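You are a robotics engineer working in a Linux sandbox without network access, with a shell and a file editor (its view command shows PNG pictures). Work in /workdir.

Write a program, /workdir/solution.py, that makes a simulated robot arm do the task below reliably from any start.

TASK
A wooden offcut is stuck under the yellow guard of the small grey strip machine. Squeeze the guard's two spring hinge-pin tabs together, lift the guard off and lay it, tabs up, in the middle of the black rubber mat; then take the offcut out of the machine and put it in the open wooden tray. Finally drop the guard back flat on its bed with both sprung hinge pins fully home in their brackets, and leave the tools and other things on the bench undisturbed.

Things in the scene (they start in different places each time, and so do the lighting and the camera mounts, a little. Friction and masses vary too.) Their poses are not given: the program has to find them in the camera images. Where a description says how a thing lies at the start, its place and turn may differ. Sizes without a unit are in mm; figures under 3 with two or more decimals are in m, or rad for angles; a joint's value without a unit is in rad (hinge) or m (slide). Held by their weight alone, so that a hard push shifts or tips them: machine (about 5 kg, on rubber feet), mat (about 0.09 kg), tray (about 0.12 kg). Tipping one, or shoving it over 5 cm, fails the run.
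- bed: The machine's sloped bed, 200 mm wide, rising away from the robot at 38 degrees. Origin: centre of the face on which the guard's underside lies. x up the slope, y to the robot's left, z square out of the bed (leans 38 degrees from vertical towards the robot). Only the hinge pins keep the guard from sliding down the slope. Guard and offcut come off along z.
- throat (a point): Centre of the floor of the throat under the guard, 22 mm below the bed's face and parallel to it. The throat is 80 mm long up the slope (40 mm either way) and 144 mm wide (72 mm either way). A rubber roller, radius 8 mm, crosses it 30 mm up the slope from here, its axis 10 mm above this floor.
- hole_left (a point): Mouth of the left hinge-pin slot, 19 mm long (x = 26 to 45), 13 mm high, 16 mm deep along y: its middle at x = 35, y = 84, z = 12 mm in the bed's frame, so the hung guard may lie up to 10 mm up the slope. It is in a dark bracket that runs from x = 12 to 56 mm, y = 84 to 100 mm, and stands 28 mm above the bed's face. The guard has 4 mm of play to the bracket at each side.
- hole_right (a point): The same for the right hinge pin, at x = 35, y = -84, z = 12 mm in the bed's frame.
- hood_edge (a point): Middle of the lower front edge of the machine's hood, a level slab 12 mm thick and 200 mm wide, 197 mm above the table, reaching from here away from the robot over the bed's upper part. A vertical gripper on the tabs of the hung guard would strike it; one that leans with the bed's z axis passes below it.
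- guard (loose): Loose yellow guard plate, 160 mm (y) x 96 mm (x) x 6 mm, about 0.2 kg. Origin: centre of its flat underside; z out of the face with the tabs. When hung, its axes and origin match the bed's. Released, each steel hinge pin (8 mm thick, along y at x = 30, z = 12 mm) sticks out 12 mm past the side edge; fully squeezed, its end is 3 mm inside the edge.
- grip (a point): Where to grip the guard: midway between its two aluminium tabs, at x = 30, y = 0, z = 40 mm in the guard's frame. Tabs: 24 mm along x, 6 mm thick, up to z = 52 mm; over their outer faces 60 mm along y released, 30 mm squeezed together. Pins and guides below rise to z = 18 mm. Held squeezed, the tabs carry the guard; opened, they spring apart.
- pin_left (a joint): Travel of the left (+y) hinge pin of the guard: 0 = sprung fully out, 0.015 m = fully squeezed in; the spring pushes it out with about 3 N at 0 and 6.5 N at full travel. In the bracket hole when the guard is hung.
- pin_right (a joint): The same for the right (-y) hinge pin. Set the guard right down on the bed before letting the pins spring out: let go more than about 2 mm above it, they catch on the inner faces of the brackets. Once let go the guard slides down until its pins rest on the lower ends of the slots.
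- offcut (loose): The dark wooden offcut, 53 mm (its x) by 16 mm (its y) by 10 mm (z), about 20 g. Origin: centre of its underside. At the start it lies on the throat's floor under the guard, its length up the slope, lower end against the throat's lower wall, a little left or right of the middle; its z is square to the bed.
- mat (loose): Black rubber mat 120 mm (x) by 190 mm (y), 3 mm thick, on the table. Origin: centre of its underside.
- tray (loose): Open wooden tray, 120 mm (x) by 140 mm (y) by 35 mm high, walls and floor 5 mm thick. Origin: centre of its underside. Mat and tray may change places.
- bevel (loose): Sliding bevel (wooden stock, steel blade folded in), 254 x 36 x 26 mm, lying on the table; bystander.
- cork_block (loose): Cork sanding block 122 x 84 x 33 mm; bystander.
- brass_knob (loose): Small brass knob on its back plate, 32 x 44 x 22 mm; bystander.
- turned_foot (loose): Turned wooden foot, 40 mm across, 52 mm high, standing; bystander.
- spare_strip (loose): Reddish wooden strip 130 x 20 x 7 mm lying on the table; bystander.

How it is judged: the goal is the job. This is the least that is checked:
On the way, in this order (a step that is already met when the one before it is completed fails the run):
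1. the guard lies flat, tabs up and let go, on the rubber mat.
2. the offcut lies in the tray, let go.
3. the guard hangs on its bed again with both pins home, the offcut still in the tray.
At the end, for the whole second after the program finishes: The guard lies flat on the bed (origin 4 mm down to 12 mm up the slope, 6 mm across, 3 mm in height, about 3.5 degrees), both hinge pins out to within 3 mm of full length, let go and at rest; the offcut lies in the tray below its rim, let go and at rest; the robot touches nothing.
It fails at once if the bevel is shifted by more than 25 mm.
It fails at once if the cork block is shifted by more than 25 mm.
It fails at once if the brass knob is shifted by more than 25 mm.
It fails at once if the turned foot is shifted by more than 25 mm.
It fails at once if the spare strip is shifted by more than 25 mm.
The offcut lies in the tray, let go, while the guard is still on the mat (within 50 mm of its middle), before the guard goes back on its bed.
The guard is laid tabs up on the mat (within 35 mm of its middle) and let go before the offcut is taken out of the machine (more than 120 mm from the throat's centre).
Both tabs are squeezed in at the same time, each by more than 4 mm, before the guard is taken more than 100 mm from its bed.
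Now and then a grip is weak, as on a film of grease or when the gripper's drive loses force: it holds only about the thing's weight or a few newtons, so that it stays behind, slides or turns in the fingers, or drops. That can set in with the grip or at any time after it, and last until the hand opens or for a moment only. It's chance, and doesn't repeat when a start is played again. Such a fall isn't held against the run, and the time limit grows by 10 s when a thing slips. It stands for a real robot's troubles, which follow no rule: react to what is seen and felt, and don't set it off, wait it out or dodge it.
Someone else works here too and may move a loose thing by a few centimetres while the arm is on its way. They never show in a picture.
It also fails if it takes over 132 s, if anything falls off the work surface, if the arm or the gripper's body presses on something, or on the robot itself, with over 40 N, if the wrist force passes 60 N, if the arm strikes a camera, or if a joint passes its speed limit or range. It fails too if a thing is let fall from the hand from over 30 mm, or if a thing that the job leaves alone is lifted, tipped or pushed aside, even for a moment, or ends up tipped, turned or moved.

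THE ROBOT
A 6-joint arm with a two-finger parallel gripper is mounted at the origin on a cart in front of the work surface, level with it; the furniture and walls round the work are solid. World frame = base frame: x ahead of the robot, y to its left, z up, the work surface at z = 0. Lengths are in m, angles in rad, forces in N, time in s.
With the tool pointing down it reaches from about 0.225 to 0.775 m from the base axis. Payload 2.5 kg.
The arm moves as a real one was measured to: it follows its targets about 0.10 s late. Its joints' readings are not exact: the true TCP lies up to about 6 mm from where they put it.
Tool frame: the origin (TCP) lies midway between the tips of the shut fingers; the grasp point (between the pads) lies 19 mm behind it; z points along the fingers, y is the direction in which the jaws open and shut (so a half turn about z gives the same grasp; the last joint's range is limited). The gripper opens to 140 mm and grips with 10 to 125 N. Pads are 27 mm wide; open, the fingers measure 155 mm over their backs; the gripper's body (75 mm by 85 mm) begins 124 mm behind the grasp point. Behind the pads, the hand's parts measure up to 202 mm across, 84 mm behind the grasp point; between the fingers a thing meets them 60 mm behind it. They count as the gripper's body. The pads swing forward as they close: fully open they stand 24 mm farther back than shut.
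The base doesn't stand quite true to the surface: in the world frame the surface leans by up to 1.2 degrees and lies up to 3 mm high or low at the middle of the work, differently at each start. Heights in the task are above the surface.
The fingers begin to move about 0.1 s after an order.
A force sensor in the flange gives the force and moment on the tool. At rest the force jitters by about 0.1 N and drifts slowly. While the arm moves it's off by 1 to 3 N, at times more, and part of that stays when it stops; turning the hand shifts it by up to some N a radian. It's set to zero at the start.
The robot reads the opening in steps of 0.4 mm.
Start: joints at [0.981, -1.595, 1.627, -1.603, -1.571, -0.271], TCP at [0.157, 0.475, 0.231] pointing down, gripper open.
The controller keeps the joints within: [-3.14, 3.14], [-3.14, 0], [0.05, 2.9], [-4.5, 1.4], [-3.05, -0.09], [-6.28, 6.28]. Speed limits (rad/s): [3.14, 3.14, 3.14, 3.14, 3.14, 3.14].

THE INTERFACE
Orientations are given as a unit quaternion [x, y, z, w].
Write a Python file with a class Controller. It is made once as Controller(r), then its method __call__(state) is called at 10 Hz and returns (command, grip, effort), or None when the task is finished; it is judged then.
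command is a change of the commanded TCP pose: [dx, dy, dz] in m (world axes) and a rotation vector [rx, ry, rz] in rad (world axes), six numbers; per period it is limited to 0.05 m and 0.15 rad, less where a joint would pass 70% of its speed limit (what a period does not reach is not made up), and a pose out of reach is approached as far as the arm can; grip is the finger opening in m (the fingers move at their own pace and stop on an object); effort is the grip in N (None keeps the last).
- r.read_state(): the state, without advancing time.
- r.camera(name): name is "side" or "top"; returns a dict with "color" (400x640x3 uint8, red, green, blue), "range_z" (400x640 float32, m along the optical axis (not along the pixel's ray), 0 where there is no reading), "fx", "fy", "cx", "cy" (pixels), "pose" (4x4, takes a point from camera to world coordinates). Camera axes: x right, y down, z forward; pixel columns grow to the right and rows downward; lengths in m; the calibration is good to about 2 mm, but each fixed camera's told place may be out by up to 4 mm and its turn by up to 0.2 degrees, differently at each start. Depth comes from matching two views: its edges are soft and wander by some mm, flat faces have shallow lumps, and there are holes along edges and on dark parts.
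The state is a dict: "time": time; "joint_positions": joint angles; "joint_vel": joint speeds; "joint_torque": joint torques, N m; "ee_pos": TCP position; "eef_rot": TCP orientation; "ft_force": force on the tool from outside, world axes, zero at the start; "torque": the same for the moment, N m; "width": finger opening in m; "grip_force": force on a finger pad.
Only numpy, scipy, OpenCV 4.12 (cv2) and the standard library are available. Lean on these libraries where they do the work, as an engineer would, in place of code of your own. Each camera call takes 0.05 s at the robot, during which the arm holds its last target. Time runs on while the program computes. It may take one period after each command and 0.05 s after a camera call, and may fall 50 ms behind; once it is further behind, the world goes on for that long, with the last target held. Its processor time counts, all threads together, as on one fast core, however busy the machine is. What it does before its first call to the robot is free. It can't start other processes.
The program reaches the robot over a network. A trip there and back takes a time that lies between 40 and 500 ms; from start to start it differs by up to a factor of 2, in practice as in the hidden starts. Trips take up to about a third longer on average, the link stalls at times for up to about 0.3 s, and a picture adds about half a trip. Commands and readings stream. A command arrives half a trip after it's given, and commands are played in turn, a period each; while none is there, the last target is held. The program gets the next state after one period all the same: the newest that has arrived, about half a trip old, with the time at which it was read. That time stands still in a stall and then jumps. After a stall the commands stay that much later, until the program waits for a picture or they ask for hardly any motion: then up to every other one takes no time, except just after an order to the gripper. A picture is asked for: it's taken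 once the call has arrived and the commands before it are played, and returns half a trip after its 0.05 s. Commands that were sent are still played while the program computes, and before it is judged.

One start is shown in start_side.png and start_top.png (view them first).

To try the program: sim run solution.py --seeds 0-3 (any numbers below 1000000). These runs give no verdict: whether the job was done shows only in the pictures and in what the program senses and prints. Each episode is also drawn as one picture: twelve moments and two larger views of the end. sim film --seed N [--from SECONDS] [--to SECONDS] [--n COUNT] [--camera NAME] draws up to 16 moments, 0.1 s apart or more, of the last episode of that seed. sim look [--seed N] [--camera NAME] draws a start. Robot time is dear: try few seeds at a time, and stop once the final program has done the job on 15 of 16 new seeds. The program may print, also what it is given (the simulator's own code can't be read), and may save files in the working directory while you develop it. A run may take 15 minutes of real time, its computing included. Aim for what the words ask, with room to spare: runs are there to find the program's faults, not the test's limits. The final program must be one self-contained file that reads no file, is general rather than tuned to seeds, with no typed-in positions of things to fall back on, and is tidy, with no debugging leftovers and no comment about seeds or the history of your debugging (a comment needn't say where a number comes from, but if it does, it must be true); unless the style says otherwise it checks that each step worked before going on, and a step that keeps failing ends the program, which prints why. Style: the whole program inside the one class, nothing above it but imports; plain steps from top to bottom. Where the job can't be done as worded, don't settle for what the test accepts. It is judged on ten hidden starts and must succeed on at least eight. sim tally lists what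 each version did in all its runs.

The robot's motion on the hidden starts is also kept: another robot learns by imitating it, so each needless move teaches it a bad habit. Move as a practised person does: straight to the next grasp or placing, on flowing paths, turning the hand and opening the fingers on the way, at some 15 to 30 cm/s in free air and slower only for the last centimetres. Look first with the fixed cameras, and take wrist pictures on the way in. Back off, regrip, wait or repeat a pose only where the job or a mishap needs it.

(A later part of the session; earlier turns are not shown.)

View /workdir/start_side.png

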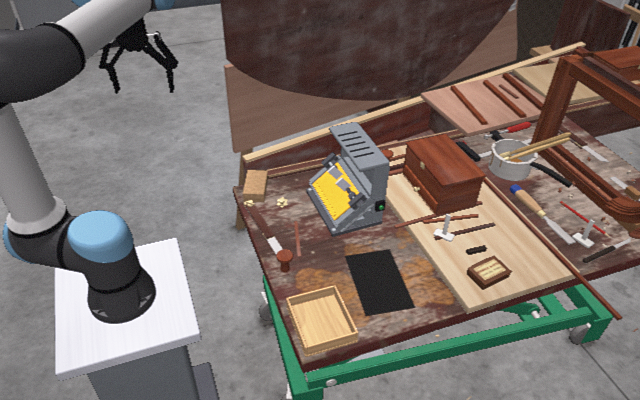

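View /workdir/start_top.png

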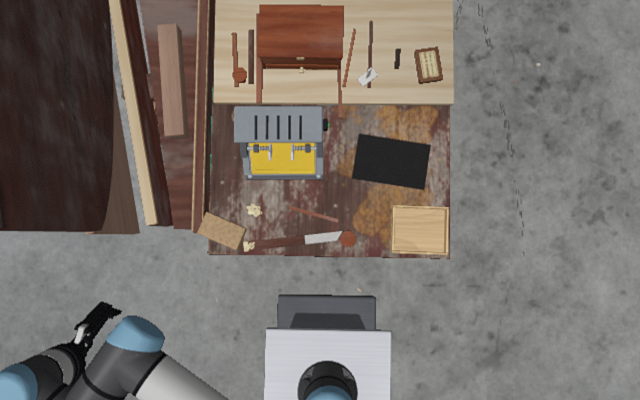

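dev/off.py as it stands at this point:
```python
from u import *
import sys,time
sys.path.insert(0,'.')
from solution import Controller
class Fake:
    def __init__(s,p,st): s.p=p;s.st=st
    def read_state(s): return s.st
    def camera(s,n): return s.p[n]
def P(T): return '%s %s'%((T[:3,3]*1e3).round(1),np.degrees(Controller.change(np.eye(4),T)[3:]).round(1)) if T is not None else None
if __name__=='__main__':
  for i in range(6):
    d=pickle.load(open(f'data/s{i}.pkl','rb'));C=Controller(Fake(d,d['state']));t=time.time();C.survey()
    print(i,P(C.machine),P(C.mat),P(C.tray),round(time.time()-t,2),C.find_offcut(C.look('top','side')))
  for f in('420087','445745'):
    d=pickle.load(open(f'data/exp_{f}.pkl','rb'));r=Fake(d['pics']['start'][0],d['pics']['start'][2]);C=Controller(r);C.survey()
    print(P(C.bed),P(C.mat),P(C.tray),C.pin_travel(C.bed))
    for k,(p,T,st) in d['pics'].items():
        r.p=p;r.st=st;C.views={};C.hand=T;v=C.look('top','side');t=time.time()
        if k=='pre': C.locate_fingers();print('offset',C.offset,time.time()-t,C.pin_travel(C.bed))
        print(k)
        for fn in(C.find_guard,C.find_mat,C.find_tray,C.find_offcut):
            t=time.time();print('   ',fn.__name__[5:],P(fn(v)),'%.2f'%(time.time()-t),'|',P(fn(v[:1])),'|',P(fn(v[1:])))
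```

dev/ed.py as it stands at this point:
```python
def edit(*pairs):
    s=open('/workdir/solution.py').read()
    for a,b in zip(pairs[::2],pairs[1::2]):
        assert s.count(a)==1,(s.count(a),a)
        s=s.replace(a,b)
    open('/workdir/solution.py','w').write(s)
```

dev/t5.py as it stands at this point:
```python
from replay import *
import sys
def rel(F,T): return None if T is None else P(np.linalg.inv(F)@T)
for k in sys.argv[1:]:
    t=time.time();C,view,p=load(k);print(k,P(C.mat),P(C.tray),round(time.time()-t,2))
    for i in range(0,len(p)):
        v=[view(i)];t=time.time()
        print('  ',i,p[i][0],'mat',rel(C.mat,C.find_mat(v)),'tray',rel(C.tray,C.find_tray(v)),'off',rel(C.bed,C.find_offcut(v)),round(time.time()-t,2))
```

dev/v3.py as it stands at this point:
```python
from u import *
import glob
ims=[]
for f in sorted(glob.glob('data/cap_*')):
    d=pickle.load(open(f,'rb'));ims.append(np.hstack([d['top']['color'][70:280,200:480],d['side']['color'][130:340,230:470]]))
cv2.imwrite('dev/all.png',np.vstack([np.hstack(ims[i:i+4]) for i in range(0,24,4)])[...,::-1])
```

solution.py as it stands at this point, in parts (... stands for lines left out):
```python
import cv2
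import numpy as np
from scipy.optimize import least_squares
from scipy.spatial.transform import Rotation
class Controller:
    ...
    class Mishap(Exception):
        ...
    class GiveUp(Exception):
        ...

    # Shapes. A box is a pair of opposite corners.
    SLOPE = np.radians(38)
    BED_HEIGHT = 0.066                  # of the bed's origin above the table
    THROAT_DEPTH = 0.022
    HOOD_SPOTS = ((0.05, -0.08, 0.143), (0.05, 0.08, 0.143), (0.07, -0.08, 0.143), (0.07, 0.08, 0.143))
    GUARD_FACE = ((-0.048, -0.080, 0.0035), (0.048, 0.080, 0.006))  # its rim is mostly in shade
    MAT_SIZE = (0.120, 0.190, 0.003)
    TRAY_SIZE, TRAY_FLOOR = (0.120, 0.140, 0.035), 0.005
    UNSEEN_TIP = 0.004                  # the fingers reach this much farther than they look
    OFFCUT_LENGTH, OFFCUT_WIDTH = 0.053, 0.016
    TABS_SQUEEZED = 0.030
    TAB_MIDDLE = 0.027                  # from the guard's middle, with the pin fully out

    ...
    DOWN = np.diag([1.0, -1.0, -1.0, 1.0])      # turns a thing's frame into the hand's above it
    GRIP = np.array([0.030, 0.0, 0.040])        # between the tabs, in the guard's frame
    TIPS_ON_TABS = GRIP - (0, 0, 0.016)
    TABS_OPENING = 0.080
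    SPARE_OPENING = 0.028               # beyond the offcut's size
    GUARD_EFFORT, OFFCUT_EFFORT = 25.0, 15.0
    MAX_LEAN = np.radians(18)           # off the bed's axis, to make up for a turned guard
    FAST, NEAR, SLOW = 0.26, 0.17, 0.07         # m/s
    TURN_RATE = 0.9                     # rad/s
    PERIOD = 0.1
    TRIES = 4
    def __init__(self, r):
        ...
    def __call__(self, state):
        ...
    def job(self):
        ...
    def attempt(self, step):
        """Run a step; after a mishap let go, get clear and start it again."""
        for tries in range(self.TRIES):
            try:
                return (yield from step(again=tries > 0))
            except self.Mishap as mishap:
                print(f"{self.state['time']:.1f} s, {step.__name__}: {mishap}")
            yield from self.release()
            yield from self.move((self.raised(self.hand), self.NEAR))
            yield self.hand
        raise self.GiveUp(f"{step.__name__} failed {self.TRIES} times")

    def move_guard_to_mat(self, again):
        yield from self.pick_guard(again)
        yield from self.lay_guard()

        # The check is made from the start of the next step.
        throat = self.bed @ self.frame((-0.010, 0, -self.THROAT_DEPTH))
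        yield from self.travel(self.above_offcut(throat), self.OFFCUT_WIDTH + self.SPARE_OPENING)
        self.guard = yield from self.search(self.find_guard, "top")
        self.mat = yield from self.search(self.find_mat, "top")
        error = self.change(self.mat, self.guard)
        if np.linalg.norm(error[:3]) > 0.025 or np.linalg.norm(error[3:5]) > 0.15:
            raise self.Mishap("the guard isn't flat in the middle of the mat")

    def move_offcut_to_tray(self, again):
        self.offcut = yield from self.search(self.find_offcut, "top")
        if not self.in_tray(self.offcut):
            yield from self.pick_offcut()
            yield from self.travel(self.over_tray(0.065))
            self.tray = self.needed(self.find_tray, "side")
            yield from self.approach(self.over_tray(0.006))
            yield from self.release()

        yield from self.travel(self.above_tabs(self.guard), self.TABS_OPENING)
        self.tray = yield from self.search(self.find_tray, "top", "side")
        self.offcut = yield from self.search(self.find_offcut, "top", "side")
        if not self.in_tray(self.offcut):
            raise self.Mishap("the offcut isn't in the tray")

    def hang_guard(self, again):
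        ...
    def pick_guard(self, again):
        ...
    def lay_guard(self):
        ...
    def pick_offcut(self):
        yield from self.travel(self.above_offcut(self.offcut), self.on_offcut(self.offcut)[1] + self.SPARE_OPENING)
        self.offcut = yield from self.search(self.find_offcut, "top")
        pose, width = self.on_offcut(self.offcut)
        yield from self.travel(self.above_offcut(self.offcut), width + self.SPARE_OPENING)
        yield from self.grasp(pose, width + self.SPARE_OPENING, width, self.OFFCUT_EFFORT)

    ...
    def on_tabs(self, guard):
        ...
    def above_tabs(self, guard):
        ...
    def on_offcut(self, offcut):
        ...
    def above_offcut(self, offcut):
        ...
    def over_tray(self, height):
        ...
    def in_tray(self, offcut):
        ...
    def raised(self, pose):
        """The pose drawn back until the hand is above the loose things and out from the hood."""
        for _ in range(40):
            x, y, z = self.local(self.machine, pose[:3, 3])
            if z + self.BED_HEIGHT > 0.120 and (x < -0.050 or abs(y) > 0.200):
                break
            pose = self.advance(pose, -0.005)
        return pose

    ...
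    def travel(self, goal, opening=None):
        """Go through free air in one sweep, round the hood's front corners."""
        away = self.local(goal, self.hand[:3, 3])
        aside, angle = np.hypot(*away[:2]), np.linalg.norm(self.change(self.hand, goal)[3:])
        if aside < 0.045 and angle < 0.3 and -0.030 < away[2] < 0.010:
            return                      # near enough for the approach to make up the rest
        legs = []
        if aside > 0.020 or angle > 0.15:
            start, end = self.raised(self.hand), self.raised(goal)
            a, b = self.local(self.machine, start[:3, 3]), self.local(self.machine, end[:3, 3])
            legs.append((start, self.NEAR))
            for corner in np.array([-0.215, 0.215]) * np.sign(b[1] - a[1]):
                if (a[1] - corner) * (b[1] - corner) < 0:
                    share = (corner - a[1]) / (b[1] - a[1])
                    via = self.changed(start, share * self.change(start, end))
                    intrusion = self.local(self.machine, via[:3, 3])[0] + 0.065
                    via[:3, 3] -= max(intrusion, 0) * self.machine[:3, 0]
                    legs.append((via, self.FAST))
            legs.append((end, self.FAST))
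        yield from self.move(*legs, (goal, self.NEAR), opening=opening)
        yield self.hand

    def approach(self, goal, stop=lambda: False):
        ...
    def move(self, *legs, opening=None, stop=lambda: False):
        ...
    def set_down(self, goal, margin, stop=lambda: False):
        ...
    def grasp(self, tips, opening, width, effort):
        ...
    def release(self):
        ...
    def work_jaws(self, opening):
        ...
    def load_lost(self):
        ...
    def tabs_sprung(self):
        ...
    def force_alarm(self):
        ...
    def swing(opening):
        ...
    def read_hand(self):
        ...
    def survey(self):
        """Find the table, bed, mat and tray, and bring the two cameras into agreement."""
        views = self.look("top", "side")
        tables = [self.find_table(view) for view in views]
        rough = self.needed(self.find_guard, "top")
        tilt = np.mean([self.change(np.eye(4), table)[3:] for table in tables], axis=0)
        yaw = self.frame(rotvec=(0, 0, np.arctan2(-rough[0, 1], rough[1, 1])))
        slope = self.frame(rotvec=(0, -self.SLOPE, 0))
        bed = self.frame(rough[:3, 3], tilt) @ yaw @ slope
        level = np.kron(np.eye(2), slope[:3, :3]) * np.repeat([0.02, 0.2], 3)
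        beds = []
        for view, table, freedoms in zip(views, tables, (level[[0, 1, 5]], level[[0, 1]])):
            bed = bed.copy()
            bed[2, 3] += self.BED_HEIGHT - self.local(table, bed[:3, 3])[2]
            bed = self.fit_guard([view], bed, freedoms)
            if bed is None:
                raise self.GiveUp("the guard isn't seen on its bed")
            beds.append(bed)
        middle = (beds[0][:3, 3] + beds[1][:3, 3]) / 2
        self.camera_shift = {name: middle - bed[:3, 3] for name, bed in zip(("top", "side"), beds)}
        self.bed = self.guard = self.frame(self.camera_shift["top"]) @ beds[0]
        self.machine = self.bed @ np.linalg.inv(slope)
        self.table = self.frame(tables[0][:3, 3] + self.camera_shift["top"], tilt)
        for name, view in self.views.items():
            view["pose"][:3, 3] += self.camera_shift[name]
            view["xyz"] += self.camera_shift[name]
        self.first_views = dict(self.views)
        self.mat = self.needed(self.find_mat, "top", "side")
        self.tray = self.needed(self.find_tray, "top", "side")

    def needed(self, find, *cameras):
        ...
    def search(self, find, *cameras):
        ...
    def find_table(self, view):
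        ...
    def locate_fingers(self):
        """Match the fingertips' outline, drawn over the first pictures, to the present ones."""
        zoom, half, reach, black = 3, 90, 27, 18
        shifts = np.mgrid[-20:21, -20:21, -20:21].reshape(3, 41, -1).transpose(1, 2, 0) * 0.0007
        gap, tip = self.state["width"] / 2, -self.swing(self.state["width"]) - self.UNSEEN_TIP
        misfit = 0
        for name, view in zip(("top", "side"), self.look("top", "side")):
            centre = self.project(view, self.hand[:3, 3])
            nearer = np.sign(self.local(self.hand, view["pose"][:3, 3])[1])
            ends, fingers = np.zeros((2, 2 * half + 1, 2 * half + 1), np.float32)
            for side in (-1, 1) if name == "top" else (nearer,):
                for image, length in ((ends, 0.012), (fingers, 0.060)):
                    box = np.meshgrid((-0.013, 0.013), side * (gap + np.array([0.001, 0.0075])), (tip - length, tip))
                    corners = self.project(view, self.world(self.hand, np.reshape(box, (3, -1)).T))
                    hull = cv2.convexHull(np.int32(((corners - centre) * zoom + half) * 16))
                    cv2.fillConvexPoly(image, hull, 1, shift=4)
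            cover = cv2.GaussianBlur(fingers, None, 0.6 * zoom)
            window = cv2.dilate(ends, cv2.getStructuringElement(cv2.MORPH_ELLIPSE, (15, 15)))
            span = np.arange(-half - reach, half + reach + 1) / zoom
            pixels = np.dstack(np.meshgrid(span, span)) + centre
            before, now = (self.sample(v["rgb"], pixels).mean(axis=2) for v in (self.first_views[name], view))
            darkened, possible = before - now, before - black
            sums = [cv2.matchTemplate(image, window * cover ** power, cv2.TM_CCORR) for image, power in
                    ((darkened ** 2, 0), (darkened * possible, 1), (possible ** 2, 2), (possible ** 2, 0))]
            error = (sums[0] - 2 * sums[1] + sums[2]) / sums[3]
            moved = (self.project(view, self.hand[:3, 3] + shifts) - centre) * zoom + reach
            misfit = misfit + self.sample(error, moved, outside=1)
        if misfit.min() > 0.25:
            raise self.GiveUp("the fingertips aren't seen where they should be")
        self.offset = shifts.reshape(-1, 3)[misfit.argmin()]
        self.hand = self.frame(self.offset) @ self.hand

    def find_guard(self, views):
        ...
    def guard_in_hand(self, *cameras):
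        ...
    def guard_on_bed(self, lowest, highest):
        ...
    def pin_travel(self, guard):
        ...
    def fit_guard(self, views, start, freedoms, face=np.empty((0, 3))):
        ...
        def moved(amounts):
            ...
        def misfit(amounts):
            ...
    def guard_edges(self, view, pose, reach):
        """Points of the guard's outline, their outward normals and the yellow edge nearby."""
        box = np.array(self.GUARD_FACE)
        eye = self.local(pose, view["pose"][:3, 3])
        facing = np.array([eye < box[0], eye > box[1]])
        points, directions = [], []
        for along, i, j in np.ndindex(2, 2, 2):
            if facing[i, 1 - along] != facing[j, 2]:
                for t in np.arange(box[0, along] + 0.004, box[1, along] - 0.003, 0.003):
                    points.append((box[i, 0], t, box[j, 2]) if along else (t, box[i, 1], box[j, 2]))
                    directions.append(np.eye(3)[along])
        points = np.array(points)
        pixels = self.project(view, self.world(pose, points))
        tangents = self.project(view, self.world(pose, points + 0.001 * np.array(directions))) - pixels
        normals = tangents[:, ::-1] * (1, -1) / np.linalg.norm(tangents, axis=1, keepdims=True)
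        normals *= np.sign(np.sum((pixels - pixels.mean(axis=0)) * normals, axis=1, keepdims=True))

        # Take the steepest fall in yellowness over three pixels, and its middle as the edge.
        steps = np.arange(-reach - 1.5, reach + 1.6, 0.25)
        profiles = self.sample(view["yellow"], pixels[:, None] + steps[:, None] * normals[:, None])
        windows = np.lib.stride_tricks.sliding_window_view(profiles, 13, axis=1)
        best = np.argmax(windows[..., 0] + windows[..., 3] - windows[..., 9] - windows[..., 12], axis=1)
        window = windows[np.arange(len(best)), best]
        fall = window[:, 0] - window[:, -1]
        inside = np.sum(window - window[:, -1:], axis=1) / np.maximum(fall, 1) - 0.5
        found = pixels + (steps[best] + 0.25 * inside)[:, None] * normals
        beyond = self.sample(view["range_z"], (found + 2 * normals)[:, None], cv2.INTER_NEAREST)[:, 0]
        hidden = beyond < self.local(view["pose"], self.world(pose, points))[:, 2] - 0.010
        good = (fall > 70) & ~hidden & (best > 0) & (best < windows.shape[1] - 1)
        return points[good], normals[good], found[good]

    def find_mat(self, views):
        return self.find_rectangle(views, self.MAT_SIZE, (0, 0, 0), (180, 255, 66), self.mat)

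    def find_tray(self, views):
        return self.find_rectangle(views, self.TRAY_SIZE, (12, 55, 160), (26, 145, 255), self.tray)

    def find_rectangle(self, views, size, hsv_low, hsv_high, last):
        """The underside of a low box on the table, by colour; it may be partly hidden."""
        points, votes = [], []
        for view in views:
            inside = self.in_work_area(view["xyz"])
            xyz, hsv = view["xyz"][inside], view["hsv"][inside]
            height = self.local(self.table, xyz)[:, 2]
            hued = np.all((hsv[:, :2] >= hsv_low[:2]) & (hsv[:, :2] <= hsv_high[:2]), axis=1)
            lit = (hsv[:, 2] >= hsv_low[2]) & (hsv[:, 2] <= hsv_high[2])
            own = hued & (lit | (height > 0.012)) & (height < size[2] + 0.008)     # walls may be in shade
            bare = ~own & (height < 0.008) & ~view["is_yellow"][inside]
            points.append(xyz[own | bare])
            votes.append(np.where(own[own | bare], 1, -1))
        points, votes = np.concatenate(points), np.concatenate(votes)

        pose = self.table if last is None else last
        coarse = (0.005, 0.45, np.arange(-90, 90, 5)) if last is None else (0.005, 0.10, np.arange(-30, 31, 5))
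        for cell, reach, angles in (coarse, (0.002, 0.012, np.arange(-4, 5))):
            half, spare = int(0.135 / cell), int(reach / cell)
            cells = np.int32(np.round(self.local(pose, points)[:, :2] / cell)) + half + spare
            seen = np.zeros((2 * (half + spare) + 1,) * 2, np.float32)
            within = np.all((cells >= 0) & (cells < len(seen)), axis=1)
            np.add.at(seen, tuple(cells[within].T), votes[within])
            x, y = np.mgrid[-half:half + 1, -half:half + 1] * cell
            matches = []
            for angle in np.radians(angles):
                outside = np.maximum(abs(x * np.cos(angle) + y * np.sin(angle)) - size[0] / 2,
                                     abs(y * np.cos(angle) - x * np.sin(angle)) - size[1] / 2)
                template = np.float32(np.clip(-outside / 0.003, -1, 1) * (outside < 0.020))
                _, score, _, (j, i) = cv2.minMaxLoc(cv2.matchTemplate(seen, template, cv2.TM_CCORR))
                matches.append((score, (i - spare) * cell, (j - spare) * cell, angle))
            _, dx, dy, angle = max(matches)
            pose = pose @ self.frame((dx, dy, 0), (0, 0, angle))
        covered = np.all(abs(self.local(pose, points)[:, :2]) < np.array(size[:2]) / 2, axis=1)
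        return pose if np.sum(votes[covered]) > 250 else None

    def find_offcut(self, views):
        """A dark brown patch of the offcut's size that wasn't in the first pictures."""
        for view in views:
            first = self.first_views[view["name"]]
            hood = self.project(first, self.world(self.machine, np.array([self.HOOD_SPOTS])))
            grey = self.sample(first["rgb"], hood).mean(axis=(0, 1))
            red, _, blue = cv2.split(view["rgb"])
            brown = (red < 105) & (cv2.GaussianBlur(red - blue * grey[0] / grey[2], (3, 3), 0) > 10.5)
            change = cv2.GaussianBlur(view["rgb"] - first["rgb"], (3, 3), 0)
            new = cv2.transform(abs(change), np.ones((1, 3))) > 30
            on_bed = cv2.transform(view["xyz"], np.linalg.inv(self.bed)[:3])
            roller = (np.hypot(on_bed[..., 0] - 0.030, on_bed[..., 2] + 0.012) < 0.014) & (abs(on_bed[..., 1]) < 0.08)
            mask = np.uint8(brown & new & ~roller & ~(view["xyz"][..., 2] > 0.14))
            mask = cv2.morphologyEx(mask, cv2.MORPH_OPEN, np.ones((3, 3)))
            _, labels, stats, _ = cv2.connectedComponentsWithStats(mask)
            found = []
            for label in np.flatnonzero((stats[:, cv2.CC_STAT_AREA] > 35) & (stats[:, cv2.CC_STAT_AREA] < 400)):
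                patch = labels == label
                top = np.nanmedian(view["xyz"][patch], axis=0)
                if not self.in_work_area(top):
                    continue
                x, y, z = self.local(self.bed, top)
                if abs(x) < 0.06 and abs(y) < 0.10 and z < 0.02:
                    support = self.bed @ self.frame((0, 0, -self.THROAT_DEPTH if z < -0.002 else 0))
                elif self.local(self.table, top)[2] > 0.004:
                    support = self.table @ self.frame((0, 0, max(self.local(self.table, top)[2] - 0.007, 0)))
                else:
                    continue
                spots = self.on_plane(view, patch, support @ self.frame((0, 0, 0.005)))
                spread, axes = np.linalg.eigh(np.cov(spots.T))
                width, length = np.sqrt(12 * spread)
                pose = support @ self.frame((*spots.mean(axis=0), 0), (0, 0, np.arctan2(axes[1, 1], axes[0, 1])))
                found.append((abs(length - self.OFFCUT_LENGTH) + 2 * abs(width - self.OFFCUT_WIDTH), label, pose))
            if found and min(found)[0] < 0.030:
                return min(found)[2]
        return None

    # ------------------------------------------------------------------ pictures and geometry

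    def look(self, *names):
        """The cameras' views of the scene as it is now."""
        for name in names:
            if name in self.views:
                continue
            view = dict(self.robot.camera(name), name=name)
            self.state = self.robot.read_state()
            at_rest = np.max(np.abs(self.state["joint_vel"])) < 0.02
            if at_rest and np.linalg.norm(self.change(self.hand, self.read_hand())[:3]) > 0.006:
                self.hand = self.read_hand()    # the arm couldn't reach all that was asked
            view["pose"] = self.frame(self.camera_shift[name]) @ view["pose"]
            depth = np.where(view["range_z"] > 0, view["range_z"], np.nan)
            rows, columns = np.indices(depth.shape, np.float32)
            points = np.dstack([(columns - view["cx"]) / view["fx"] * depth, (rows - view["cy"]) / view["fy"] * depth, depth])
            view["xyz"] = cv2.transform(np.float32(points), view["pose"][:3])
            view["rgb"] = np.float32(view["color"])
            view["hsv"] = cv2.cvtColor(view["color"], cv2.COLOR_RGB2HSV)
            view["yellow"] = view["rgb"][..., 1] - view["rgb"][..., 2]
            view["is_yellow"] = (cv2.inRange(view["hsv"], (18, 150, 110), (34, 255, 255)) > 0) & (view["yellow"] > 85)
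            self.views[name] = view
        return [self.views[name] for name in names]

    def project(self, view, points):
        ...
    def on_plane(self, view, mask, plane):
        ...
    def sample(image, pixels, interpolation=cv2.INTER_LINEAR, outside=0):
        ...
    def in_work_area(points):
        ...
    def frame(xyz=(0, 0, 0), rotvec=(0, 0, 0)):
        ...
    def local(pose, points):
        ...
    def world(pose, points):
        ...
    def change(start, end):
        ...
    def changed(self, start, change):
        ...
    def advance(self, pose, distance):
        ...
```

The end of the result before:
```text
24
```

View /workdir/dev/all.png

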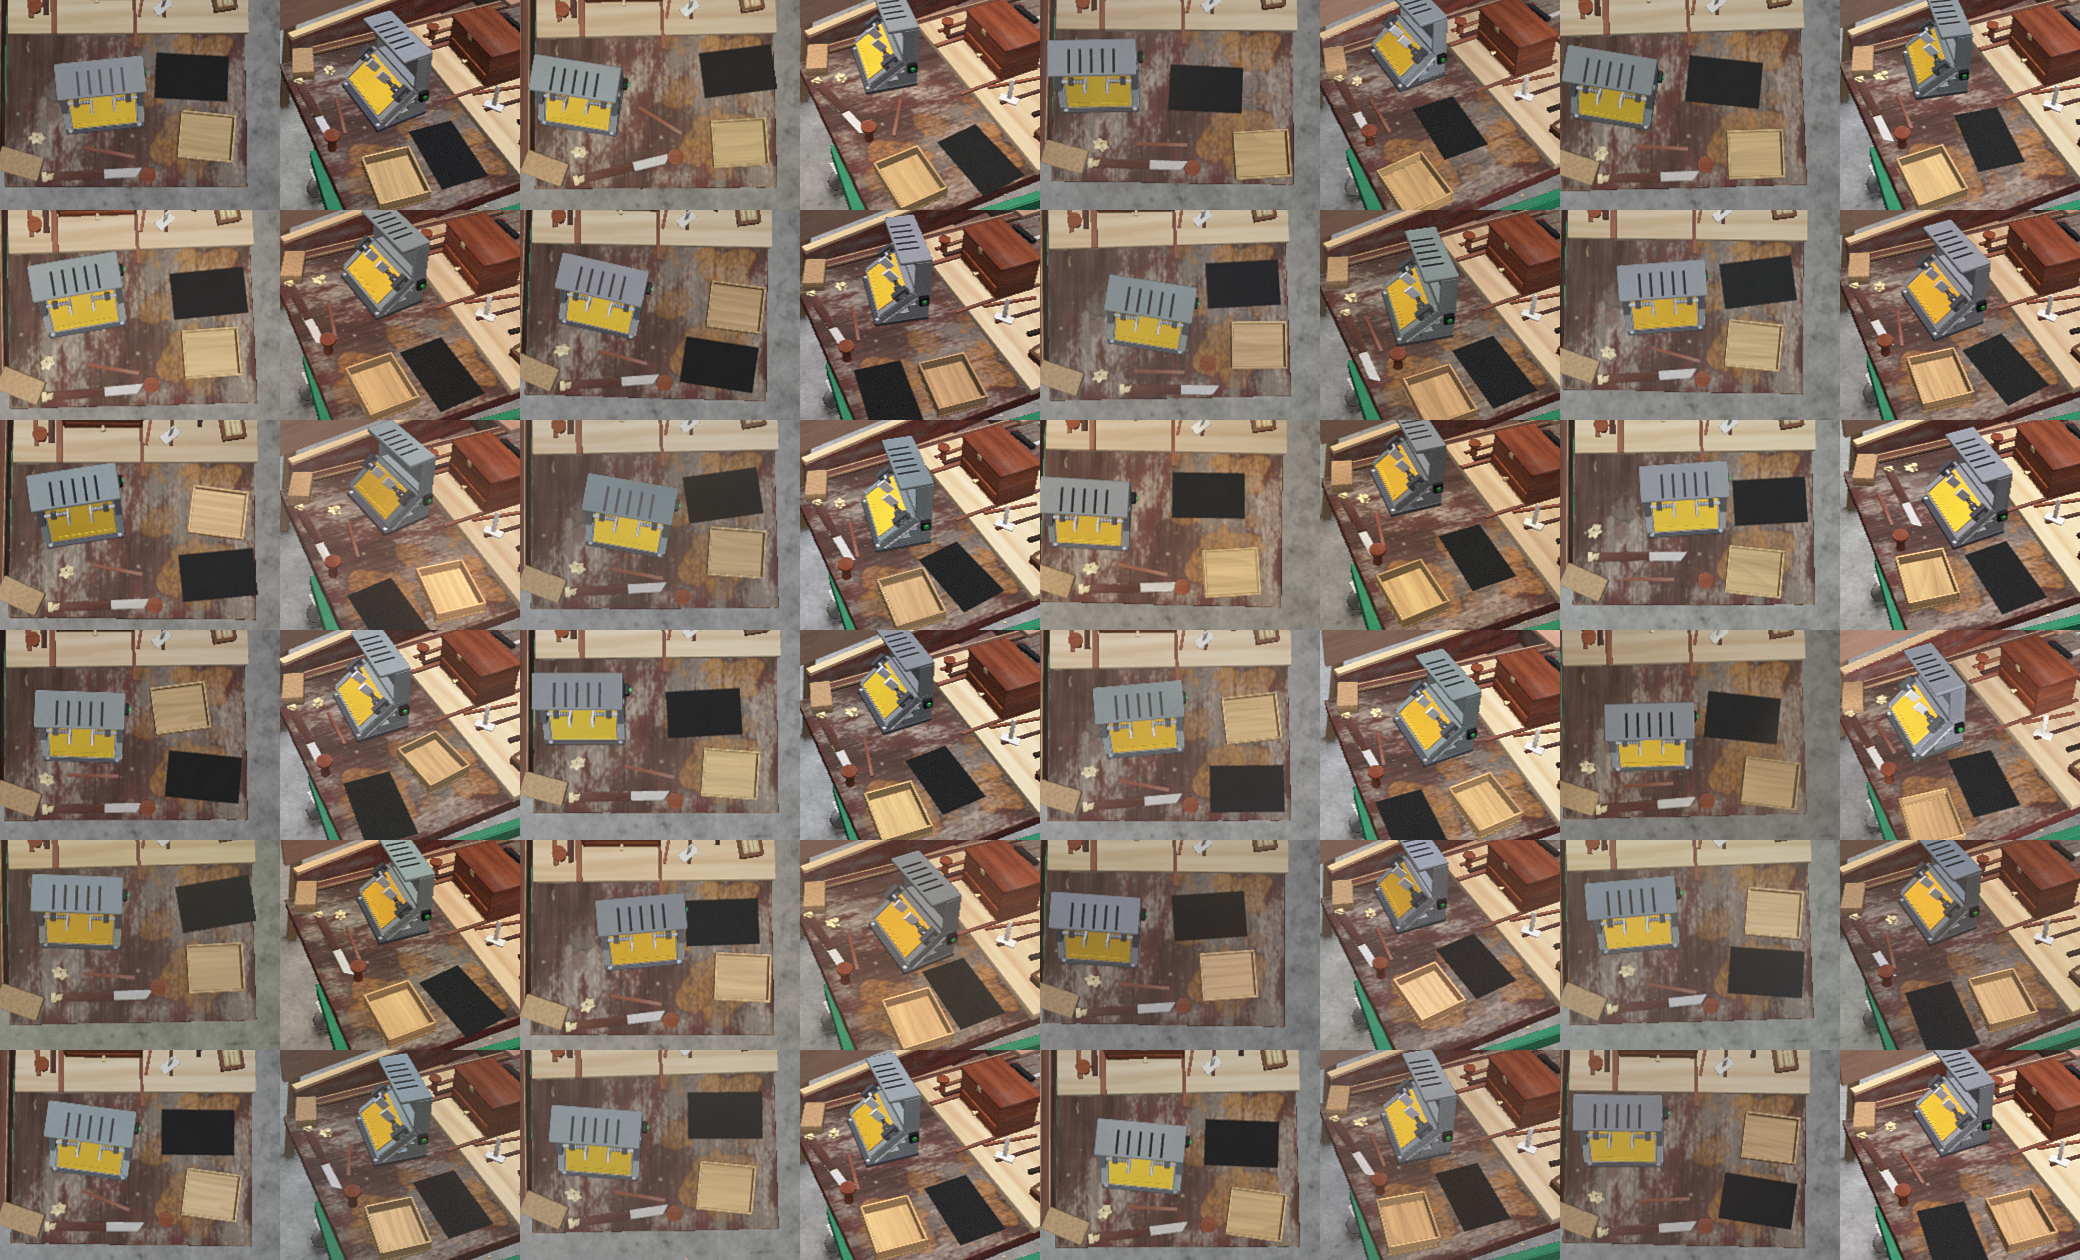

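```bash
cd /workdir; cat > dev/t7.py <<'E'
from off import *
import glob
for f in sorted(glob.glob('data/cap_*')):
    d=pickle.load(open(f,'rb'));C=Controller(Fake(d,d['state']))
    try:C.survey()
    except Exception as e: print(f,repr(e));continue
    out=[]
    for v in C.look('top','side'):
        def st(F,xs,ys,z,key,q=(3,50,97)):
            g=np.dstack(np.meshgrid(xs,ys,z));return np.percentile(C.sample(key,C.project(v,C.world(F,g))),q).astype(int)
        L=np.linspace;H=np.float32(v['hsv']);gx=(C.bed,L(-.035,0,9),L(-.04,.06,20),.006);m=(C.mat,L(-.05,.05,20),L(-.085,.085,20),.003);t=(C.tray,L(-.02,.045,20),L(-.02,.05,20),.005)
        tab=H[C.in_work_area(v['xyz'])&(abs(C.local(C.table,v['xyz'])[...,2])<.008)]
        out.append('gY %s gS %s gH %s|mat %s tab %s|tr H%s S%s V%s'%(*st(*gx,v['yellow'],(10,)),*st(*gx,H[...,1],(10,)),*st(*gx,H[...,0],(50,)),st(*m,H[...,2],(50,97)),np.percentile(tab[:,2],(25,50)).astype(int),*st(*t,H[...,0],(50,)),*st(*t,H[...,1],(10,)),*st(*t,H[...,2],(10,))))
    print(f[9:15],' || '.join(out),(C.local(C.machine,C.mat[:3,3])[:2]*1e3).astype(int),(C.local(C.machine,C.tray[:3,3])[:2]*1e3).astype(int))
E
python3 dev/t7.py
```

```text
361387 gY 101 gS 178 gH 23|mat [34 36] tab [78 95]|tr H19 S88 V167 || gY 128 gS 187 gH 22|mat [37 41] tab [ 84 108]|tr H17 S100 V198 [  64 -236] [ -92 -255]
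366955 gY 107 gS 177 gH 23|mat [44 46] tab [102 123]|tr H19 S93 V185 || gY 141 gS 181 gH 24|mat [45 49] tab [105 131]|tr H17 S106 V218 [ 167 -385] [ -17 -415]
367563 gY 84 gS 173 gH 23|mat [40 45] tab [ 95 116]|tr H18 S95 V173 || gY 106 gS 189 gH 22|mat [38 42] tab [ 93 118]|tr H16 S111 V191 [   3 -271] [-166 -408]
378055 gY 93 gS 179 gH 24|mat [40 42] tab [ 90 110]|tr H18 S90 V182 || gY 115 gS 187 gH 22|mat [45 49] tab [102 130]|tr H18 S98 V227 [ 100 -266] [ -67 -372]
384147 gY 107 gS 178 gH 23|mat [45 47] tab [103 125]|tr H18 S86 V197 || gY 124 gS 188 gH 22|mat [38 43] tab [ 93 119]|tr H15 S113 V206 [  -4 -316] [-156 -294]
384262 gY 106 gS 174 gH 23|mat [33 35] tab [ 85 105]|tr H17 S91 V165 || gY 130 gS 185 gH 23|mat [35 40] tab [ 87 112]|tr H14 S104 V192 [ -64 -326] [  89 -333]
384764 gY 97 gS 172 gH 23|mat [43 45] tab [ 93 110]|tr H16 S86 V173 || gY 115 gS 189 gH 21|mat [39 43] tab [ 86 110]|tr H16 S110 V186 [ 154 -221] [   2 -281]
388028 gY 100 gS 179 gH 22|mat [44 46] tab [ 91 110]|tr H18 S84 V184 || gY 119 gS 190 gH 20|mat [43 47] tab [ 94 121]|tr H16 S104 V216 [  60 -248] [-102 -220]
388221 gY 89 gS 182 gH 23|mat [41 43] tab [ 95 116]|tr H17 S87 V202 || gY 92 gS 175 gH 20|mat [60 68] tab [105 131]|tr H18 S94 V241 [-182 -315] [ -27 -341]
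394912 gY 105 gS 166 gH 24|mat [54 57] tab [ 93 110]|tr H17 S82 V171 || gY 147 gS 179 gH 25|mat [39 44] tab [ 96 122]|tr H16 S97 V210 [ 133 -220] [  -6 -276]
395422 gY 98 gS 172 gH 22|mat [45 48] tab [107 128]|tr H18 S96 V198 || gY 120 gS 189 gH 21|mat [40 45] tab [ 98 125]|tr H17 S112 V215 [ 107 -298] [ -90 -366]
399589 gY 115 gS 174 gH 24|mat [43 45] tab [ 92 112]|tr H19 S86 V179 || gY 145 gS 181 gH 24|mat [44 49] tab [ 97 127]|tr H17 S100 V216 [  23 -219] [-155 -165]
401203 gY 96 gS 181 gH 23|mat [33 35] tab [80 98]|tr H17 S90 V164 || gY 125 gS 180 gH 23|mat [47 51] tab [ 96 120]|tr H16 S99 V211 [ -80 -311] [  91 -245]
403473 gY 101 gS 161 gH 24|mat [39 41] tab [ 98 118]|tr H19 S86 V191 || gY 133 gS 184 gH 24|mat [39 43] tab [ 96 123]|tr H19 S97 V223 [  29 -299] [-125 -364]
406295 gY 94 gS 173 gH 22|mat [53 55] tab [ 96 117]|tr H18 S90 V188 || gY 127 gS 186 gH 22|mat [44 48] tab [ 93 123]|tr H17 S102 V222 [-158 -250] [  17 -277]
409971 gY 98 gS 175 gH 23|mat [41 53] tab [ 85 103]|tr H17 S96 V165 || gY 141 gS 180 gH 24|mat [44 48] tab [ 98 126]|tr H15 S108 V200 [  78 -233] [ -91 -295]
412846 gY 86 gS 172 gH 22|mat [50 53] tab [ 87 104]|tr H17 S84 V175 || gY 112 gS 193 gH 20|mat [41 45] tab [ 89 115]|tr H18 S108 V219 [  74 -338] [ -86 -340]
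418586 gY 100 gS 183 gH 22|mat [44 46] tab [ 93 114]|tr H17 S84 V193 || gY 114 gS 183 gH 20|mat [63 67] tab [103 128]|tr H16 S106 V224 [  46 -209] [ -99 -241]
426742 gY 73 gS 170 gH 21|mat [49 52] tab [ 85 101]|tr H15 S86 V178 || gY 94 gS 181 gH 20|mat [54 58] tab [101 124]|tr H16 S89 V231 [  95 -275] [ -56 -333]
431708 gY 99 gS 165 gH 22|mat [57 61] tab [ 96 113]|tr H18 S79 V189 || gY 119 gS 183 gH 21|mat [49 54] tab [ 89 110]|tr H16 S97 V211 [-134 -310] [  13 -344]
436883 gY 98 gS 171 gH 23|mat [35 38] tab [ 84 104]|tr H18 S78 V180 || gY 108 gS 180 gH 21|mat [52 56] tab [ 89 109]|tr H17 S91 V196 [  98 -264] [ -58 -318]
438997 gY 92 gS 162 gH 23|mat [55 58] tab [ 93 111]|tr H18 S90 V186 || gY 123 gS 188 gH 22|mat [43 47] tab [ 96 122]|tr H17 S103 V228 [ 131 -307] [ -51 -319]
442984 gY 103 gS 166 gH 24|mat [37 38] tab [ 88 107]|tr H17 S93 V178 || gY 119 gS 177 gH 22|mat [54 58] tab [ 97 120]|tr H15 S108 V199 [  94 -246] [ -81 -295]
447350 gY 91 gS 170 gH 23|mat [42 46] tab [ 89 107]|tr H16 S91 V168 || gY 135 gS 185 gH 23|mat [45 50] tab [100 127]|tr H15 S102 V223 [-135 -345] [  26 -375]
```

```bash
cd /workdir; cat > dev/e6.py <<'E'
from ed import edit
s=open('/workdir/solution.py').read()
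a=s.index('    def find_offcut');b=s.index('    # ------------------------------------------------------------------ pictures')
edit(s[a:b],'''    def find_offcut(self, views):
        """A brown patch of the offcut's size; of several, the one near where it should be."""
        found = []
        for rank, view in enumerate(views):
            _, labels, stats, _ = cv2.connectedComponentsWithStats(self.offcut_pixels(view))
            for label in np.flatnonzero((stats[:, cv2.CC_STAT_AREA] > 30) & (stats[:, cv2.CC_STAT_AREA] < 400)):
                patch = labels == label
                top = np.median(view["xyz"][patch & (view["range_z"] > 0)], axis=0)
                x, y, z = self.local(self.bed, top)
                height = self.local(self.table, top)[2]
                if abs(x) < 0.06 and abs(y) < 0.10 and z < 0.02:
                    support = self.bed @ self.frame((0, 0, -self.THROAT_DEPTH if z < -0.002 else 0))
                elif self.in_work_area(top) and 0.004 < height < 0.045:
                    support = self.table @ self.frame((0, 0, max(height - 0.007, 0)))
                else:
                    continue
                spots = self.on_plane(view, patch, support @ self.frame((0, 0, 0.005)))
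                spread, axes = np.linalg.eigh(np.cov(spots.T))
                width, length = np.sqrt(12 * spread)
                pose = support @ self.frame((*spots.mean(axis=0), 0), (0, 0, np.arctan2(axes[1, 1], axes[0, 1])))
                size_error = abs(length - self.OFFCUT_LENGTH) + 2 * abs(width - self.OFFCUT_WIDTH)
                if size_error < 0.030:
                    found.append((size_error + 0.01 * rank + 0.15 * np.linalg.norm(top - self.offcut[:3, 3]), pose))
        return min(found, key=lambda match: match[0])[1] if found else None

    def offcut_pixels(self, view):
        """Dark pixels, warmer than the grey hood, that have changed since the first pictures."""
        first = self.first_views[view["name"]]
        hood = self.project(first, self.world(self.machine, np.array([self.HOOD_SPOTS])))
        grey = self.sample(first["rgb"], hood).mean(axis=(0, 1))
        red, _, blue = cv2.split(view["color"])
        dark = (red < 85) | (red < 0.7 * cv2.medianBlur(red, 21))
        warm = cv2.GaussianBlur(red - blue * grey[0] / grey[2], (3, 3), 0) > 8.5
        new = cv2.transform(abs(cv2.GaussianBlur(view["rgb"] - first["rgb"], (3, 3), 0)), np.ones((1, 3))) > 30
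        x, y, z = cv2.split(cv2.transform(view["xyz"], np.linalg.inv(self.bed)[:3]))
        roller = (np.hypot(x - 0.030, z + 0.012) < 0.014) & (abs(y) < 0.08)
        mask = np.uint8(dark & warm & new & ~roller & ~(view["xyz"][..., 2] > 0.14))
        return cv2.morphologyEx(mask, cv2.MORPH_OPEN, np.ones((3, 3)))

''',
'''        throat = self.bed @ self.frame((-0.010, 0, -self.THROAT_DEPTH))
        yield from self.travel(self.above_offcut(throat),''','''        yield from self.travel(self.above_offcut(self.offcut),''',
'''        self.machine = self.bed @ np.linalg.inv(slope)
''','''        self.machine = self.bed @ np.linalg.inv(slope)
        self.offcut = self.bed @ self.frame((-0.013, 0, -self.THROAT_DEPTH))    # hidden so far
''',
'''            yield from self.release()

        yield from self.travel(self.above_tabs(self.guard)''','''            yield from self.release()
            self.offcut = self.tray

        yield from self.travel(self.above_tabs(self.guard)''',
'''(0, 0, 0), (180, 255, 66), self.mat)''','''(0, 0, 0), (180, 255, 0.7), self.mat)''',
'''(12, 55, 160), (26, 145, 255), self.tray)''','''(11, 55, 1.38), (27, 145, 9), self.tray)''',
'''        """The underside of a low box on the table, by colour; it may be partly hidden."""
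''','''        """The underside of a low box on the table, which may be partly hidden.

        Points vote by colour, with the value given as a multiple of the table's own.
        """
''',
'''            lit = (hsv[:, 2] >= hsv_low[2]) & (hsv[:, 2] <= hsv_high[2])
''','''            value = hsv[:, 2] / np.median(hsv[abs(height) < 0.008, 2])
            lit = (value >= hsv_low[2]) & (value <= hsv_high[2])
''',
'''(cv2.inRange(view["hsv"], (18, 150, 110), (34, 255, 255)) > 0) & (view["yellow"] > 85)
''','''cv2.morphologyEx(
                cv2.inRange(view["hsv"], (18, 140, 0), (34, 255, 255)) & np.uint8(view["yellow"] > self.YELLOW),
                cv2.MORPH_OPEN, np.ones((3, 3))) > 0
''',
'''(fall > 70) & ~hidden''','''(window[:, 0] > self.YELLOW) & (fall > 0.5 * window[:, 0]) & ~hidden''',
'''    MAT_SIZE =''','''    YELLOW = 58                         # least green less blue of the guard's paint
    MAT_SIZE =''',
'''zoom, half, reach, black = 3, 90, 27, 18''','''zoom, half, reach = 3, 90, 27''',
'''before - black''','''before - np.percentile(now, 3).astype(np.float32)''',
'''abs(y) > 0.200''','''abs(y) > 0.150''',
'''            for corner in np.array([-0.215, 0.215]) * np.sign(b[1] - a[1]):
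                if (a[1] - corner) * (b[1] - corner) < 0:
                    share = (corner - a[1]) / (b[1] - a[1])
''','''            for side in np.array([-1, 1]) * np.sign(b[1] - a[1]):
                inner, outer = sorted((side * a[1], side * b[1]))
                if inner < 0.150 < outer:
                    share = (side * min(outer, 0.215) - a[1]) / (b[1] - a[1])
''',
)
E
python3 dev/e6.py; cat > dev/t8.py <<'E'
from off import *
import glob
for f in sorted(glob.glob('data/cap_*')):
    d=pickle.load(open(f,'rb'));C=Controller(Fake(d,d['state']))
    try:C.survey()
    except Exception as e: print(f,repr(e));continue
    out=[];r=lambda F,T:None if T is None else np.r_[C.local(F,T[:3,3])*1e3,np.degrees(C.change(F,T)[3:])].round().astype(int)
    for v in C.look('top','side'):
        far=v['is_yellow']&C.in_work_area(v['xyz'])&(np.linalg.norm(v['xyz']-C.bed[:3,3],axis=2)>.11)
        out.append('stray %d g %s m %s t %s'%(far.sum(),r(C.bed,C.find_guard([v])),r(C.mat,C.find_mat([v]))[[0,1,5]],r(C.tray,C.find_tray([v]))[[0,1,5]]))
    print(f[9:15],*out,(C.local(C.machine,C.mat[:3,3])[:2]*1e3).astype(int),(C.local(C.machine,C.tray[:3,3])[:2]*1e3).astype(int))
E
python3 dev/t8.py; python3 dev/t5.py 406526 429915 396619 425785 409577 411381 | grep -v "^   [0-3] "|sed 's/\[ *-\?0\. *-\?0\. *\([-0-9.]*\) *\]/\1/g'
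```

```text
361387 stray 0 g [-1  0 -1  1  0  0] m [0 0 1] t [0 0 1] stray 0 g [ 0  1  0  0 -1  0] m [2 0 1] t [1 2 1] [  64 -236] [ -92 -255]
366955 stray 0 g [ 0  0  1 -1 -1  0] m [ 0  3 -1] t [0 3 1] stray 0 g [ 0  0  0  0 -1  0] m [ 0 -3 -1] t [ 0 -2  2] [ 168 -387] [ -17 -415]
367563 stray 2 g [ 0  0  0 -1  0  0] m [0 0 1] t [0 2 1] stray 0 g [ 0  1  0  0 -1  0] m [2 0 1] t [ 2 -2 -1] [   3 -271] [-166 -408]
378055 stray 0 g [1 0 1 1 0 0] m [ 0  0 -1] t [2 2 0] stray 0 g [ 0  0  0  0 -1  0] m [ 0 -2 -1] t [ 0  0 -1] [ 100 -266] [ -67 -372]
384147 stray 0 g [ 0  0  1  0 -2  0] m [0 0 1] t [0 2 1] stray 0 g [ 0  0  0  0 -1  0] m [ 2  0 -1] t [0 0 1] [  -6 -316] [-156 -294]
384262 stray 0 g [ 0  0  1 -1 -1  0] m [0 2 1] t [0 3 1] stray 0 g [ 0 -1  1  0 -1  0] m [ 0 -2  1] t [0 0 1] [ -64 -326] [  87 -334]
384764 stray 0 g [ 0  0 -1  1  1  0] m [ 0 -2  1] t [-2  2  1] stray 0 g [ 0  1  0  0 -1  0] m [ 0  0 -1] t [ 1  0 -1] [ 154 -221] [   2 -283]
388028 stray 0 g [ 1  0  1 -1  0  0] m [0 0 1] t [0 0 1] stray 0 g [ 0  2 -2  0 -1  0] m [ 0  0 -1] t [0 0 1] [  60 -248] [-102 -220]
388221 stray 0 g [-1  0 -1  0 -1  0] m [ 0  2 -1] t [-2  2  2] stray 0 g [0 0 0 0 0 0] m [ 0 -1 -1] t [0 0 1] [-183 -318] [ -25 -340]
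394912 stray 0 g [-1  0  0 -1 -2  0] m [0 0 1] t [2 0 1] stray 0 g [ 0 -1  1  0  0  0] m [0 0 1] t [0 0 1] [ 133 -220] [  -6 -275]
395422 stray 0 g [ 0  0  1  0 -1  0] m [-2  2  1] t [-2  2 -1] stray 0 g [ 0 -2  2  0  0  0] m [0 0 1] t [0 0 1] [ 107 -298] [ -88 -368]
399589 stray 0 g [-1  0  0  0 -1  0] m [ 0 -2 -1] t [0 0 1] stray 0 g [ 0  1  0  0 -2  0] m [ 2  2 -1] t [ 0 -2  1] [  23 -219] [-155 -165]
401203 stray 0 g [-1  0 -1  0 -1  0] m [0 0 1] t [0 2 1] stray 0 g [ 0  1  0  0 -2  0] m [0 1 1] t [0 0 1] [ -80 -311] [  91 -245]
403473 stray 0 g [ 0  0  0  0 -1  0] m [0 0 1] t [ 0  2 -1] stray 0 g [ 0  2 -1  0 -2  0] m [-2  0  1] t [ 0  0 -1] [  29 -299] [-124 -364]
406295 stray 0 g [ 1  0  3 -1 -1  0] m [-2 -2 -1] t [-2  2  1] stray 0 g [ 0  1 -1  0 -2  0] m [ 0  0 -1] t [ 0 -2 -1] [-158 -248] [  19 -277]
409971 stray 0 g [ 0  0  1 -1 -1  0] m [-2  0  1] t [0 0 1] stray 0 g [ 0  1 -1  0 -2  0] m [ 0  2 -1] t [ 2  0 -1] [  78 -233] [ -91 -295]
412846 stray 0 g [ 0  0  0  1 -1  0] m [ 0  0 -1] t [-2  2  1] stray 0 g [ 0 -1  1  0 -2  0] m [ 2  0 -1] t [ 0  0 -1] [  74 -338] [ -86 -340]
418586 stray 0 g [ 0  0  1 -1 -1  0] m [ 0 -2 -1] t [-2 -2  1] stray 0 g [ 0  0  0  0 -2  0] m [ 0  0 -1] t [0 0 1] [  46 -209] [ -98 -241]
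426742 stray 0 g [ 1  0  0 -1  2  0] m [0 0 1] t [0 2 1] stray 0 g [0 0 0 0 0 0] m [ 0 -2  1] t [-2  0  1] [  95 -275] [ -54 -332]
431708 stray 0 g [ 0  0 -1 -1  0  0] m [ 0 -2  1] t [0 2 1] stray 0 g [ 0  1 -1  0 -1  0] m [0 0 1] t [ 0  0 -1] [-134 -310] [  13 -344]
436883 stray 0 g [1 0 0 0 1 0] m [0 0 1] t [ 0  2 -1] stray 0 g [ 0  2 -1  0 -2  0] m [ 0 -2  1] t [ 2  0 -1] [  96 -264] [ -60 -318]
438997 stray 0 g [ 0  0 -1 -1  2  0] m [0 0 1] t [ 0  2 -1] stray 0 g [ 0  0  0  0 -1  0] m [0 0 1] t [ 0  0 -1] [ 131 -307] [ -51 -319]
442984 stray 0 g [ 0  0 -1  0  1  0] m [0 0 1] t [-2  0  0] stray 0 g [ 0  0  1  0 -2  0] m [ 0  0 -1] t [0 0 1] [  94 -246] [ -81 -295]
447350 stray 0 g [0 0 0 0 0 0] m [ 0  0 -1] t [0 2 1] stray 0 g [ 0 -1  1  0 -2  0] m [ 0  2 -1] t [ 0  0 -1] [-135 -345] [  27 -374]
406526 [ 485.6 -153.6    5.7] [-0.3  0.3 -4. ] [ 610.8 -179.6    5. ] [-0.3  0.3 -1. ] 0.51
   4 side mat [-3.2 12.8  0. ] -1. tray [-2. -2.  0.] 1. off [-15.8  -6.7 -22. ] 176.3 0.38
   5 top mat [ 1.2 17.7  0. ] 2. tray [8. 2. 0.] -2. off [-14.7  -7.7 -22. ] 177.8 0.37
429915 [ 441.9 -171.6    1.2] [0.4 0.9 4. ] [ 604.  -148.4   -1.2] [0.4 0.9 4. ] 0.4
   4 side mat [14.3 -8.9  0. ] -11. tray [1.  0.3 0. ] -2. off None 0.35
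   5 top mat [ 1.  -0.3  0. ] 1. tray [2. 2. 0.] 1. off [-14.4  -2.3 -22. ] 177.2 0.34
396619 [ 634.1 -166.6   -3. ] [ 0.9 -0.1  8. ] [ 481.8 -221.9   -3.9] [ 0.9 -0.  -1. ] 0.48
   4 side mat [-1.   0.3 -0. ] 1. tray [ 2. -0.  0.] 1. off [-14.2  80.6 -22. ] 178.6 0.29
   5 top mat [-2.  -0.2 -0. ] 1. tray [-2.  2.  0.] 2. off [-14.5 -14.5 -22. ] 176. 0.27
   6 side mat [1.  0.3 0. ] -1. tray [ 2. -0.  0.] 1. off None 0.31
   7 top mat None tray [-3.  3. -0.] -0. off [ -48.2 -350.7  -40.9] [ -55.     5.5 -159.8] 0.28
   8 side mat [-0.2  2.  -0. ] 1. tray [ 2.   0.2 -0. ] 1. off [ -46.9 -348.8  -43.2] [ -54.5    6.3 -158.4] 0.32
   9 top mat [-2.   0.2 -0. ] -1. tray [-2.  0. -0.] -1. off [ -47.6 -350.9  -41.1] [ -55.3    5.1 -160.6] 0.29
   10 side mat [-0.2  2.  -0. ] 1. tray -0. 1. off [ -46.3 -349.7  -41.8] [ -54.6    6.2 -158.5] 0.3
   11 top mat [-2.  -0.2 -0. ] 1. tray [-2.  2.  0.] 1. off [ -46.6 -350.6  -39.6] [ -55.3    5.1 -160.6] 0.3
   12 top mat [-2.  -0.2 -0. ] 1. tray [-2.  2.  0.] 1. off [ -47.3 -350.8  -40.6] [ -55.3    5.1 -160.6] 0.31
425785 [ 440.8 -192.8    4.9] [-0.   0.9 -6. ] [ 592.8 -148.     2.5] [-0.   0.9 -3. ] 0.39
   4 side mat [-0.8 -1.6 -0. ] 1. tray [ 3. -2.  0.] -0. off [-13.   -2.3 -22. ] 170.4 0.27
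   5 top mat 0. 1. tray [3. 2. 0.] -1. off [-14.   -1.5 -22. ] 174.9 0.27
   6 side mat [-1.   0.3  0. ] 1. tray [ 0. -2.  0.] -1. off None 0.26
   7 top mat None tray [3. 2. 0.] 1. off [ -42.1 -317.6  -45.5] [ 54.    7.  156.9] 0.28
   8 side mat [-0.8 -1.6 -0. ] 1. tray [12.8 -1.8  0. ] -2. off [ -42.9 -320.1  -42.7] [ 54.    7.  156.8] 0.26
   9 top mat 0. 1. tray [2. 2. 0.] -1. off [ -41.2 -317.3  -43.9] [ 54.    7.  156.9] 0.26
   10 side mat [-1.8 -2.2 -0. ] 1. tray [ 0. -2.  0.] -1. off [ -43.  -320.   -42.5] [ 54.2   6.8 157.3] 0.26
   11 top mat 0. 1. tray [2. 2. 0.] -1. off [ -41.4 -317.4  -44.4] [ 54.    7.  156.9] 0.26
   12 top mat 0. 1. tray [ 2. -0.  0.] -1. off [ -41.6 -317.4  -44.3] [ 54.1   6.9 157.1] 0.26
409577 [ 617.6 -213.1   -0.5] [ 0.7 -0.5 -7. ] [ 433.6 -192.8   -2. ] [ 0.7 -0.5 -4. ] 0.47
   4 side mat [-0.7 -8.6 -0. ] 1. tray 0. -1. off [-13.1   8.7 -22. ] 177. 0.27
   5 top mat [ 0.2  3.  -0. ] 1. tray 0. 1. off [-13.9   8.2 -22. ] 177.3 0.26
   6 side mat [ 0.2 -7.   0. ] 1. tray [ 0.3 -1.   0. ] -1. off None 0.27
   7 top mat None tray [0. 2. 0.] -1. off [-204.5 -238.7   80.2] [ 52.8   8.7 153.3] 0.26
   8 side mat [ 0.3 -9.   0. ] 1. tray 0. 1. off [-204.3 -239.9   82.1] [ 52.5   9.1 152.5] 0.27
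   9 top mat [ 0.2  3.  -0. ] 1. tray 0. 1. off [-203.7 -238.7   80.6] [ 52.8   8.7 153.2] 0.28
   10 side mat -0. -1. tray [ 0. -2.  0.] 1. off [-204.2 -240.1   82.3] [ 52.6   8.9 152.7] 0.27
   11 top mat [ 0.2  2.  -0. ] -1. tray 0. 1. off [-204.6 -238.7   80.1] [ 52.8   8.7 153.3] 0.27
   12 top mat [ 0.2  3.  -0. ] 1. tray 0. 1. off [-204.7 -238.8   79.6] [ 52.7   8.8 152.9] 0.26
411381 [ 440.  -212.8    2.4] [-0.6  0.8  6. ] [ 615.3 -186.8   -0.3] [-0.6  0.8  4. ] 0.45
   4 side mat [-20.  -8.   0.] -1. tray 0. -1. off None 0.25
   5 top mat [-20.  -5.   0.] -1. tray 0. -1. off [-14.3 -14.6 -22. ] 177.5 0.26
   6 side mat [-18.2  -7.2   0. ] -1. tray [-2.  0. -0.] 1. off None 0.27
   7 top mat None tray 0. -1. off [  -2.4 -219.8  -76.5] [ 58.    1.  168.4] 0.29
   8 side mat [-20.  -8.   0.] 1. tray 0. -1. off [  -2.4 -221.   -76.6] [ -58.4    0.3 -169.7] 0.29
   9 top mat [-20.  -5.   0.] -1. tray 0. 0. off [  -2.5 -219.9  -76.7] [ 58.    1.  168.4] 0.31
   10 side mat [-18.2  -7.2   0. ] -1. tray 0. -1. off [  -2.  -221.8  -75.3] [ -58.5    0.1 -170. ] 0.37
   11 top mat [-20.  -5.   0.] -1. tray [ 0.  2. -0.] -1. off [  -1.9 -219.7  -75.7] [ 58.    1.  168.4] 0.38
   12 top mat [-20.  -5.   0.] -1. tray [ 0.  2. -0.] -1. off [  -2.2 -219.8  -76.3] [ 58.    1.  168.4] 0.34
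```

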